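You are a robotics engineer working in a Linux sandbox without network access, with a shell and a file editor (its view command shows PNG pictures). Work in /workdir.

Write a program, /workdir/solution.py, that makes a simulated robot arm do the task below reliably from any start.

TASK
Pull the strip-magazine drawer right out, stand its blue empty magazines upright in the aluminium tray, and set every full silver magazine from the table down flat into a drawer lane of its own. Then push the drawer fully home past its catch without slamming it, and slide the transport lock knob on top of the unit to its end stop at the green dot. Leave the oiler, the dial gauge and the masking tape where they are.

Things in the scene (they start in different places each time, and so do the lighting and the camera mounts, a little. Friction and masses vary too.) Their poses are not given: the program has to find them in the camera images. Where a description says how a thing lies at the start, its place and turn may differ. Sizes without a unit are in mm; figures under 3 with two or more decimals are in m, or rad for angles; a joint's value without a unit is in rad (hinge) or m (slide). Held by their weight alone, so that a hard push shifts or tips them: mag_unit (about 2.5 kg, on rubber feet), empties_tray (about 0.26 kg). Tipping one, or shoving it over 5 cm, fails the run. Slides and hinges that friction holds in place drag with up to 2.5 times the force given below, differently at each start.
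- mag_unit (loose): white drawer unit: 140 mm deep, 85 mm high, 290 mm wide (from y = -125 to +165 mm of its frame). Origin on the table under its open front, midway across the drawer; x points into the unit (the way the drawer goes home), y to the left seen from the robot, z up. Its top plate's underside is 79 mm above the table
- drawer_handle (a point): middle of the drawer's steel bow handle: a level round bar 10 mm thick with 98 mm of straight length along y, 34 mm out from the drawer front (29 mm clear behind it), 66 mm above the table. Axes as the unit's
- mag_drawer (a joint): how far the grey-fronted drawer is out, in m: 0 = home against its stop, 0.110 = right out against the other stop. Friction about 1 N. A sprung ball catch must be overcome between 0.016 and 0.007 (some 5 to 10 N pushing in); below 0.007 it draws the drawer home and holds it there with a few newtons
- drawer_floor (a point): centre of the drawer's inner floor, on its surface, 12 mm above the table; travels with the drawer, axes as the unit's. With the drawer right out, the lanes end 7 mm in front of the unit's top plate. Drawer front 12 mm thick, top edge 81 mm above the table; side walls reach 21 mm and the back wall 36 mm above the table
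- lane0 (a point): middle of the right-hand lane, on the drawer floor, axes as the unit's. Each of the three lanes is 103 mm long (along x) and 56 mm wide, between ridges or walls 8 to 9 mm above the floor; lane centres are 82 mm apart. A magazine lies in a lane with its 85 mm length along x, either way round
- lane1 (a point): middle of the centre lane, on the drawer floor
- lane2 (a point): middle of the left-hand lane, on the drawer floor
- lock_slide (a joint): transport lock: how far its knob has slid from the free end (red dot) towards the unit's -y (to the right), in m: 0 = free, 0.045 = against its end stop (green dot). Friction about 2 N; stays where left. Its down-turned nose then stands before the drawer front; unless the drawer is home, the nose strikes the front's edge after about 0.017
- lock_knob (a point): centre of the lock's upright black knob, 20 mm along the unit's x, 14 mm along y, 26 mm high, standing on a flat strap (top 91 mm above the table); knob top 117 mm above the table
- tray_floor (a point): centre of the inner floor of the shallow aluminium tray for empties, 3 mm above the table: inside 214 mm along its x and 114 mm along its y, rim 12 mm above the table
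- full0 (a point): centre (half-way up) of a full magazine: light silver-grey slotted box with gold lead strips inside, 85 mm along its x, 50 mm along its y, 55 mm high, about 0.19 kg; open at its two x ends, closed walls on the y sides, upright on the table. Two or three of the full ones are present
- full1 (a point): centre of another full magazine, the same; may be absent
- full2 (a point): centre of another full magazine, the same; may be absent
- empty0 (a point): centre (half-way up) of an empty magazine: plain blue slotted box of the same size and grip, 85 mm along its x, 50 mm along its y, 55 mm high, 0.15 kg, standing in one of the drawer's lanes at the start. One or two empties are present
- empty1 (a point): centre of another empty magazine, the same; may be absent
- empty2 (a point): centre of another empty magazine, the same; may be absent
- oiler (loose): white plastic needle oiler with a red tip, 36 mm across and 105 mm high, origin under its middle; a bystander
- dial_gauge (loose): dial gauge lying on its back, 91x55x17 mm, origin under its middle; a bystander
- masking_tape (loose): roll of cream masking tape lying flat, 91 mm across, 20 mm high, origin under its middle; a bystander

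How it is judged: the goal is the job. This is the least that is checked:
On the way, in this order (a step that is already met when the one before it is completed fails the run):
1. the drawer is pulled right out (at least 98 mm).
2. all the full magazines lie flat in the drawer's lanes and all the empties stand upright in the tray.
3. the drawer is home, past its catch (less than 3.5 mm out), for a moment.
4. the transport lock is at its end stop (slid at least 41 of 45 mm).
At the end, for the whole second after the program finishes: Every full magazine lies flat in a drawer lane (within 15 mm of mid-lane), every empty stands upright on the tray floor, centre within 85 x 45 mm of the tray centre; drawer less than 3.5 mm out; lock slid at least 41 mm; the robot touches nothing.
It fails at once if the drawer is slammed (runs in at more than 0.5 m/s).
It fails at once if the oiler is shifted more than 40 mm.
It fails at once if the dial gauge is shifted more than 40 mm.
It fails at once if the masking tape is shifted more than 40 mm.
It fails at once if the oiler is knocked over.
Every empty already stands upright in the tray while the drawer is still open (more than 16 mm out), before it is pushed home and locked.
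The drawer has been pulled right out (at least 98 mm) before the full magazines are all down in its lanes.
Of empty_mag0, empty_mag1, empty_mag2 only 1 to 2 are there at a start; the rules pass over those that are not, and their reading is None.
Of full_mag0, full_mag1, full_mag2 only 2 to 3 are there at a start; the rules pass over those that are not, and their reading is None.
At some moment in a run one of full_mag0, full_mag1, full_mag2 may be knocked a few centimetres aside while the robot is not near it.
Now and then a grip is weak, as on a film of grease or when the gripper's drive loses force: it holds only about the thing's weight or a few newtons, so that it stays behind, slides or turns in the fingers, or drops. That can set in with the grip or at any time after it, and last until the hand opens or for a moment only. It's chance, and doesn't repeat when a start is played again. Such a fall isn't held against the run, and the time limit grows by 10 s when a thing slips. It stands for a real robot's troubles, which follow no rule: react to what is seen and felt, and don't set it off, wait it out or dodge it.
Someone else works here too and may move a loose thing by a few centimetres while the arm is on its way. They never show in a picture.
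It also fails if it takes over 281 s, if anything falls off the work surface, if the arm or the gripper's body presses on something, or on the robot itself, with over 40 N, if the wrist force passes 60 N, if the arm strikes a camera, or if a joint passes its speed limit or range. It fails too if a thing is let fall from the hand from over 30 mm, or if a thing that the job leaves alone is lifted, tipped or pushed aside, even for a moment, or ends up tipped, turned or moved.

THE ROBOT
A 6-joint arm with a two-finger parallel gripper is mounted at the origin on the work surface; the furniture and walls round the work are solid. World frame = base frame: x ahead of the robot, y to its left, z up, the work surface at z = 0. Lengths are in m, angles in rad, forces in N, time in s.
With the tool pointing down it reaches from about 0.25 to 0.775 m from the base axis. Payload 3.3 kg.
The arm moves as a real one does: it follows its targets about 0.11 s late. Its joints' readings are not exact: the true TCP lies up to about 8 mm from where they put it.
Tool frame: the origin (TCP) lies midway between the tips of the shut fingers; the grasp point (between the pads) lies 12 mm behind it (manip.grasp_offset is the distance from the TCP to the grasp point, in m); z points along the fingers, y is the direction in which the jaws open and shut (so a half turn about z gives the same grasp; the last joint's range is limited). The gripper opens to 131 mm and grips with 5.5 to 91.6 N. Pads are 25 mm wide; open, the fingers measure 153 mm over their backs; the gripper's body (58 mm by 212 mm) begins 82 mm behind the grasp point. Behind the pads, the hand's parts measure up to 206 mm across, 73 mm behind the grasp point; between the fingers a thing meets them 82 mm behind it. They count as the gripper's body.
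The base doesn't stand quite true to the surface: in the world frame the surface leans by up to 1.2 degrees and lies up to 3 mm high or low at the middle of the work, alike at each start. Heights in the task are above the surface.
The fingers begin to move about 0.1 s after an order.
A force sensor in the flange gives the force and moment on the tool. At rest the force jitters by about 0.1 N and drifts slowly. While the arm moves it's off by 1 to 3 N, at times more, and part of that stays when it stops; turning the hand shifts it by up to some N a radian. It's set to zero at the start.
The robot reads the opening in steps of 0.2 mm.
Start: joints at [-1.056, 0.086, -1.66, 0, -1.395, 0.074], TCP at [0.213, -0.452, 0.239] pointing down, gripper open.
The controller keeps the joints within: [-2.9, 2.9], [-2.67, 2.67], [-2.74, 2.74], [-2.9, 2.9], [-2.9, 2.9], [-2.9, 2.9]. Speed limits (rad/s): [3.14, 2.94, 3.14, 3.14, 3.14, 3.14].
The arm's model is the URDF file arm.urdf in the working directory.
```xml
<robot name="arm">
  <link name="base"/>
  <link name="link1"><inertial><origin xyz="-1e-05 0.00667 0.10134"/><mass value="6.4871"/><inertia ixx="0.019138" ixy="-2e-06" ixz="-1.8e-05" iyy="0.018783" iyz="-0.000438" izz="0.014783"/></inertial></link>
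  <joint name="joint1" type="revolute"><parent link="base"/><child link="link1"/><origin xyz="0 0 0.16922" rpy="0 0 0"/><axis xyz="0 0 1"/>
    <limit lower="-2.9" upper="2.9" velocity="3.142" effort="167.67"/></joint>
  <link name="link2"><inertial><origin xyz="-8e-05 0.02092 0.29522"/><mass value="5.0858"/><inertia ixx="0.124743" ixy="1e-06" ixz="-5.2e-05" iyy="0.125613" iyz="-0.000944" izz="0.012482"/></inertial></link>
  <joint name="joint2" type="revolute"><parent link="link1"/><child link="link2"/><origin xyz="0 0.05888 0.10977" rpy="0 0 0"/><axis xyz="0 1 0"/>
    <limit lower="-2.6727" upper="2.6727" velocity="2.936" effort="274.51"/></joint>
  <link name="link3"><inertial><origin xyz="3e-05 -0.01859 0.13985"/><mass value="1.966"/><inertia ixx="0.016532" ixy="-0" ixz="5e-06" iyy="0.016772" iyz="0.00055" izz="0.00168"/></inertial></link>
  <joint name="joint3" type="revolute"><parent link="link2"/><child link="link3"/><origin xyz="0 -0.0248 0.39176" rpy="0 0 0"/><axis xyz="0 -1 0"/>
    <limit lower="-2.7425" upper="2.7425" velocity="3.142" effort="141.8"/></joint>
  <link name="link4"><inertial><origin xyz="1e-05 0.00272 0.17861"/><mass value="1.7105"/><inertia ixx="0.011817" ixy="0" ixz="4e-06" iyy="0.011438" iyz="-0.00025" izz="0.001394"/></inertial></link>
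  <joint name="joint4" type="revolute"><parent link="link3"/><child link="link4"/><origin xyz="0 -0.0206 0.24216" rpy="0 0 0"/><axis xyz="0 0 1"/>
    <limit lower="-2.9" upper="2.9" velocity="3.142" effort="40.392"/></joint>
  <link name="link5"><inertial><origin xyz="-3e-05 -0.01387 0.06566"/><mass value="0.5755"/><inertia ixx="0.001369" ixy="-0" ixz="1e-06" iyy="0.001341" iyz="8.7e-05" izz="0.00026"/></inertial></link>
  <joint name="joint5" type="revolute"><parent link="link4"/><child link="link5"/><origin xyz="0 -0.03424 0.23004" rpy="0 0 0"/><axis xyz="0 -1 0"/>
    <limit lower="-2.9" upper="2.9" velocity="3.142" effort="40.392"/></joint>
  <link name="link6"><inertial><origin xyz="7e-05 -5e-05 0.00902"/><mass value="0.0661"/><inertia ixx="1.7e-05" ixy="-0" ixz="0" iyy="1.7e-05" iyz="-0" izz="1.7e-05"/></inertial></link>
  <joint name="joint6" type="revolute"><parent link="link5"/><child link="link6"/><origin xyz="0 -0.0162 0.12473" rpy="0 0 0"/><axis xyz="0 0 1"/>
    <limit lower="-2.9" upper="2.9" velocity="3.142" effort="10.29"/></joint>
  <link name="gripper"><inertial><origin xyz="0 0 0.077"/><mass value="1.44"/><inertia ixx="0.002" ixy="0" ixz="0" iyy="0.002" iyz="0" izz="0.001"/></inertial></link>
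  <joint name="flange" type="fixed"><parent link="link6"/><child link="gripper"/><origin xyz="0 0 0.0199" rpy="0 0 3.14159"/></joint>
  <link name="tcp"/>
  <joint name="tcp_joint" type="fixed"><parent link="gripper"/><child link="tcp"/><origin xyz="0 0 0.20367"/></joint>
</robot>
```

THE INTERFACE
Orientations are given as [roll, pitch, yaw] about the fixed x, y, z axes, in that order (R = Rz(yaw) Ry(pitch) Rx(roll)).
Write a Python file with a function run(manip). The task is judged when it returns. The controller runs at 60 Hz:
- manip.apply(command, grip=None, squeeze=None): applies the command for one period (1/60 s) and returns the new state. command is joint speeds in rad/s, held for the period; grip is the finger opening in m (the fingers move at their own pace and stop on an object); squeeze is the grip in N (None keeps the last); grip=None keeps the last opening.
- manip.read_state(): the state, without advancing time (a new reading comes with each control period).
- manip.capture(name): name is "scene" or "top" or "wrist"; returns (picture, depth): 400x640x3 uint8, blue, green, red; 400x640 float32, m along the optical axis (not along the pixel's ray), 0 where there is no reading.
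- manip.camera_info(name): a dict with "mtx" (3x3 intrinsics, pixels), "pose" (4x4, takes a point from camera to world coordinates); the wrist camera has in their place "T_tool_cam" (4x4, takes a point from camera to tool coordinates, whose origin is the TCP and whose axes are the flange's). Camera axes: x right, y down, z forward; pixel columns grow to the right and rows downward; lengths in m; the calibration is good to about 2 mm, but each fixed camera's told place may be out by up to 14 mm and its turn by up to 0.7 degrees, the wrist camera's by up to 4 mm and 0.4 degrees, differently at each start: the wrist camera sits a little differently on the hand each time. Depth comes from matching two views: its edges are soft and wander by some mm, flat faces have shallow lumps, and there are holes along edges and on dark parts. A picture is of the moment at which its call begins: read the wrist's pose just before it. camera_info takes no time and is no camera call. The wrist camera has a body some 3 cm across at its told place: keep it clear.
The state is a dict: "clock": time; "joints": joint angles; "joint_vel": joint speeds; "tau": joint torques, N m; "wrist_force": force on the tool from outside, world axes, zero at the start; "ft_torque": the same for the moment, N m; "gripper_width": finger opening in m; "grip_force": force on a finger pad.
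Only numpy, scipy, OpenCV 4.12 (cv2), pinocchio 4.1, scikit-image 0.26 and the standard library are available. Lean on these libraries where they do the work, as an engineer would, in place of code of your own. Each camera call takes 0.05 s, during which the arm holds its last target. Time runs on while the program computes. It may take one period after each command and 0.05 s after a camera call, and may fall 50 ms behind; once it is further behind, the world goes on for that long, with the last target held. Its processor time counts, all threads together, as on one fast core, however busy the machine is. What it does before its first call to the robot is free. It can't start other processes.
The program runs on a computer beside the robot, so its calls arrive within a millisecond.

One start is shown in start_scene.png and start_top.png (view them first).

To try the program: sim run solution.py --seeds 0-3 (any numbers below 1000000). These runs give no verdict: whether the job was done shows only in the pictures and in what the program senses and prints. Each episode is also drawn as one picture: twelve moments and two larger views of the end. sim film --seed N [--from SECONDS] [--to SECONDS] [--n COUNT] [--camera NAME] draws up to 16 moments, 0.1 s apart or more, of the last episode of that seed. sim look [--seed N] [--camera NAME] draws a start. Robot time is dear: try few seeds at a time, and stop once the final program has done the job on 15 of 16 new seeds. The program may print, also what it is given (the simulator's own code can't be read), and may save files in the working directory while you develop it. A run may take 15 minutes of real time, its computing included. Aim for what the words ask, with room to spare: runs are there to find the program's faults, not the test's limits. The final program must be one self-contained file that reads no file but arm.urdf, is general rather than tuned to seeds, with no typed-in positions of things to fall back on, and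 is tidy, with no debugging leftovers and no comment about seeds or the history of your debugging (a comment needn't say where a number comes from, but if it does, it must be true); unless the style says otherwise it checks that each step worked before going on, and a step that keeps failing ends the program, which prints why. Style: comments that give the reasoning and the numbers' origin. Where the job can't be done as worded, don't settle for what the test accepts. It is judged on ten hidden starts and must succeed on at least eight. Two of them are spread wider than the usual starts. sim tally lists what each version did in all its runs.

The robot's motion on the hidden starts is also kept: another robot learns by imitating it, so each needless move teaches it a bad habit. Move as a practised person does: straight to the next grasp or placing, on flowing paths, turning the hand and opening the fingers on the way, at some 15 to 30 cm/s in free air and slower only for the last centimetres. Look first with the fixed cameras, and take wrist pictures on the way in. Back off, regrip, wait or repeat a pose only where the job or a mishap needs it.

View /workdir/start_scene.png

View /workdir/start_top.png

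```bash
cd /workdir; ls -la; cat arm.urdf | head -50; sim --help; sim run --help; sim look --help; sim film --help; nproc; python3 -V
```

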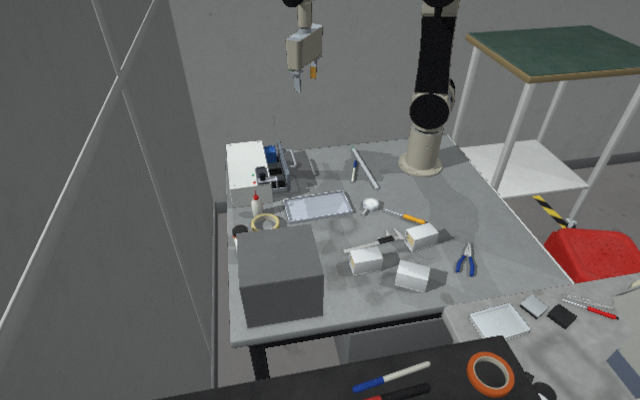

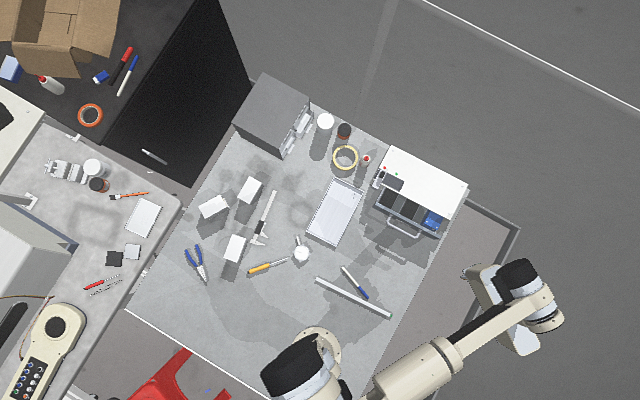

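```text
total 820
drwxr-xr-x  3 agent agent   4096 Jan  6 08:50 .
drwxr-xr-x 23 root  root    4096 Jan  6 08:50 ..
-rw-r--r--  1 agent agent   3051 Jan  1  1970 arm.urdf
drwxr-xr-x  2 agent agent   4096 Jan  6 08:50 pics
-rw-r--r--  1 agent agent 360243 Jan  1  1970 start_scene.png
-rw-r--r--  1 agent agent 461029 Jan  1  1970 start_top.png
<robot name="arm">
  <link name="base"/>
  <link name="link1"><inertial><origin xyz="-1e-05 0.00667 0.10134"/><mass value="6.4871"/><inertia ixx="0.019138" ixy="-2e-06" ixz="-1.8e-05" iyy="0.018783" iyz="-0.000438" izz="0.014783"/></inertial></link>
  <joint name="joint1" type="revolute"><parent link="base"/><child link="link1"/><origin xyz="0 0 0.16922" rpy="0 0 0"/><axis xyz="0 0 1"/>
    <limit lower="-2.9" upper="2.9" velocity="3.142" effort="167.67"/></joint>
  <link name="link2"><inertial><origin xyz="-8e-05 0.02092 0.29522"/><mass value="5.0858"/><inertia ixx="0.124743" ixy="1e-06" ixz="-5.2e-05" iyy="0.125613" iyz="-0.000944" izz="0.012482"/></inertial></link>
  <joint name="joint2" type="revolute"><parent link="link1"/><child link="link2"/><origin xyz="0 0.05888 0.10977" rpy="0 0 0"/><axis xyz="0 1 0"/>
    <limit lower="-2.6727" upper="2.6727" velocity="2.936" effort="274.51"/></joint>
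  <link name="link3"><inertial><origin xyz="3e-05 -0.01859 0.13985"/><mass value="1.966"/><inertia ixx="0.016532" ixy="-0" ixz="5e-06" iyy="0.016772" iyz="0.00055" izz="0.00168"/></inertial></link>
  <joint name="joint3" type="revolute"><parent link="link2"/><child link="link3"/><origin xyz="0 -0.0248 0.39176" rpy="0 0 0"/><axis xyz="0 -1 0"/>
    <limit lower="-2.7425" upper="2.7425" velocity="3.142" effort="141.8"/></joint>
  <link name="link4"><inertial><origin xyz="1e-05 0.00272 0.17861"/><mass value="1.7105"/><inertia ixx="0.011817" ixy="0" ixz="4e-06" iyy="0.011438" iyz="-0.00025" izz="0.001394"/></inertial></link>
  <joint name="joint4" type="revolute"><parent link="link3"/><child link="link4"/><origin xyz="0 -0.0206 0.24216" rpy="0 0 0"/><axis xyz="0 0 1"/>
    <limit lower="-2.9" upper="2.9" velocity="3.142" effort="40.392"/></joint>
  <link name="link5"><inertial><origin xyz="-3e-05 -0.01387 0.06566"/><mass value="0.5755"/><inertia ixx="0.001369" ixy="-0" ixz="1e-06" iyy="0.001341" iyz="8.7e-05" izz="0.00026"/></inertial></link>
  <joint name="joint5" type="revolute"><parent link="link4"/><child link="link5"/><origin xyz="0 -0.03424 0.23004" rpy="0 0 0"/><axis xyz="0 -1 0"/>
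    <limit lower="-2.9" upper="2.9" velocity="3.142" effort="40.392"/></joint>
  <link name="link6"><inertial><origin xyz="7e-05 -5e-05 0.00902"/><mass value="0.0661"/><inertia ixx="1.7e-05" ixy="-0" ixz="0" iyy="1.7e-05" iyz="-0" izz="1.7e-05"/></inertial></link>
  <joint name="joint6" type="revolute"><parent link="link5"/><child link="link6"/><origin xyz="0 -0.0162 0.12473" rpy="0 0 0"/><axis xyz="0 0 1"/>
    <limit lower="-2.9" upper="2.9" velocity="3.142" effort="10.29"/></joint>
  <link name="gripper"><inertial><origin xyz="0 0 0.077"/><mass value="1.44"/><inertia ixx="0.002" ixy="0" ixz="0" iyy="0.002" iyz="0" izz="0.001"/></inertial></link>
  <joint name="flange" type="fixed"><parent link="link6"/><child link="gripper"/><origin xyz="0 0 0.0199" rpy="0 0 3.14159"/></joint>
  <link name="tcp"/>
  <joint name="tcp_joint" type="fixed"><parent link="gripper"/><child link="tcp"/><origin xyz="0 0 0.20367"/></joint>
</robot>usage: sim [-h] {run,look,film,tally} ...

positional arguments:
  {run,look,film,tally}

options:
  -h, --help            show this help message and exit
usage: sim run [-h] [--seeds SEEDS] [--film] program

positional arguments:
  program

options:
  -h, --help     show this help message and exit
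  --seeds SEEDS
  --film
usage: sim look [-h] [--seed SEED] [--camera CAMERA]

options:
  -h, --help       show this help message and exit
  --seed SEED
  --camera CAMERA
usage: sim film [-h] [--seed SEED] [--from START] [--to STOP] [--n N]
                [--camera CAMERA]

options:
  -h, --help       show this help message and exit
  --seed SEED
  --from START
  --to STOP
  --n N
  --camera CAMERA
4
Python 3.13.15
```

```bash
cd /workdir; mkdir -p data; cat > cap.py <<'E'
import numpy as np, pickle, os, time
def run(manip):
    d={'state':manip.read_state()}
    for n in ['scene','top','wrist']:
        d[n]=manip.capture(n); d[n+'_info']=manip.camera_info(n)
    d['top2']=manip.capture('top')
    print(d['state'], d['top_info'], d['scene_info'], d['wrist_info'], manip.grasp_offset, [a for a in dir(manip) if a[0]!='_'])
    k=len(os.listdir('data'))
    pickle.dump(d,open(f'data/s{time.time_ns()}.pkl','wb'))
E
time sim run cap.py --seeds 0-0; ls data pics; sim tally
```

```text
seed 0: ran (1.5 s)
  peaks (forces smoothed over 0.04 s; joint_speed as a share of its limit): {'wrist_N': 0.02, 'joint_speed': 0.0}
  printed:
    {'clock': 0.0, 'joints': array([-1.05600895e+00,  8.65024264e-02, -1.66078686e+00,  1.09648380e-04,
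           -1.39519256e+00,  7.39950700e-02]), 'joint_vel': array([ 4.89857741e-04, -1.11321492e-04, -3.87198938e-04, -9.65744833e-05,
           -9.90862755e-04, -6.99065446e-05]), 'tau': array([ 3.60274179e-01, -2.89171693e+01,  1.90122858e+01, -1.00393302e+00,
           -7.05889105e-02,  2.63147172e-02]), 'wrist_force': array([0., 0., 0.]), 'ft_torque': array([-5.22962806e-05, -7.35825376e-04,  4.45108422e-04]), 'grip_force': 0.0, 'gripper_width': 0.131208} {'mtx': array([[396.81646639,   0.        , 309.71210915],
           [  0.        , 396.81646639, 195.54732856],
           [  0.        ,   0.        ,   1.        ]]), 'pose': array([[-3.02211009e-03, -9.92812869e-01,  1.19638935e-01,
             3.77999812e-01],
           [-9.99783865e-01,  5.38874225e-04, -2.07829972e-02,
             4.77325208e-02],
           [ 2.05691567e-02, -1.19675885e-01, -9.92599916e-01,
             1.39673782e+00],
           [ 0.00000000e+00,  0.00000000e+00,  0.00000000e+00,
             1.00000000e+00]])} {'mtx': array([[401.4335375 ,   0.        , 319.72238847],
           [  0.        , 401.4335375 , 201.90585447],
           [  0.        ,   0.        ,   1.        ]]), 'pose': array([[-0.70928957,  0.45182307, -0.5410769 ,  1.1886902 ],
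           [ 0.70459484,  0.43120585, -0.56356688,  0.71923895],
           [-0.02131699, -0.7809721 , -0.62420202,  0.89458141],
           [ 0.        ,  0.        ,  0.        ,  1.        ]])} {'mtx': array([[344.98017896,   0.        , 322.60719994],
           [  0.        , 344.98017896, 201.54971519],
           [  0.        ,   0.        ,   1.        ]]), 'T_tool_cam': array([[-9.37192448e-04, -9.73170291e-01, -2.30084129e-01,
             6.90302336e-02],
           [ 9.99999559e-01, -8.97311702e-04, -2.77963301e-04,
            -1.19272385e-02],
           [ 6.40484451e-05, -2.30084288e-01,  9.73170703e-01,
            -1.85014876e-01],
           [ 0.00000000e+00,  0.00000000e+00,  0.00000000e+00,
             1.00000000e+00]])} 0.0115 ['Unreachable', 'apply', 'camera_info', 'capture', 'grasp_offset', 'read_state']
1 run
data:
s1799225645811902934.pkl

pics:
version 1, cap.py: 1 runs, on seeds 0; peak wrist force 0 N, highest fall 0 mm, largest shift of a thing to be left alone 0 mm
The program as it stands hasn't run.

real	0m43.599s
user	0m0.034s
sys	0m0.017s
```

```bash
cd /workdir; sed -i '/print(/d' cap.py; mv data/s*.pkl data/d0.pkl; for s in 1 2 3 4 5 6 7; do sim run cap.py --seeds $s-$s | head -1; mv data/s*.pkl data/d$s.pkl; done; ls data pics
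```

```text
seed 1: ran (1.5 s)
seed 2: ran (1.57 s, 0.07 s of it while the program computed)
seed 3: ran (1.57 s, 0.07 s of it while the program computed)
seed 4: ran (1.5 s)
seed 5: ran (1.83 s, 0.33 s of it while the program computed)
seed 6: ran (1.5 s)
seed 7: ran (1.58 s, 0.08 s of it while the program computed)
data:
d0.pkl
d1.pkl
d2.pkl
d3.pkl
d4.pkl
d5.pkl
d6.pkl
d7.pkl

pics:
```

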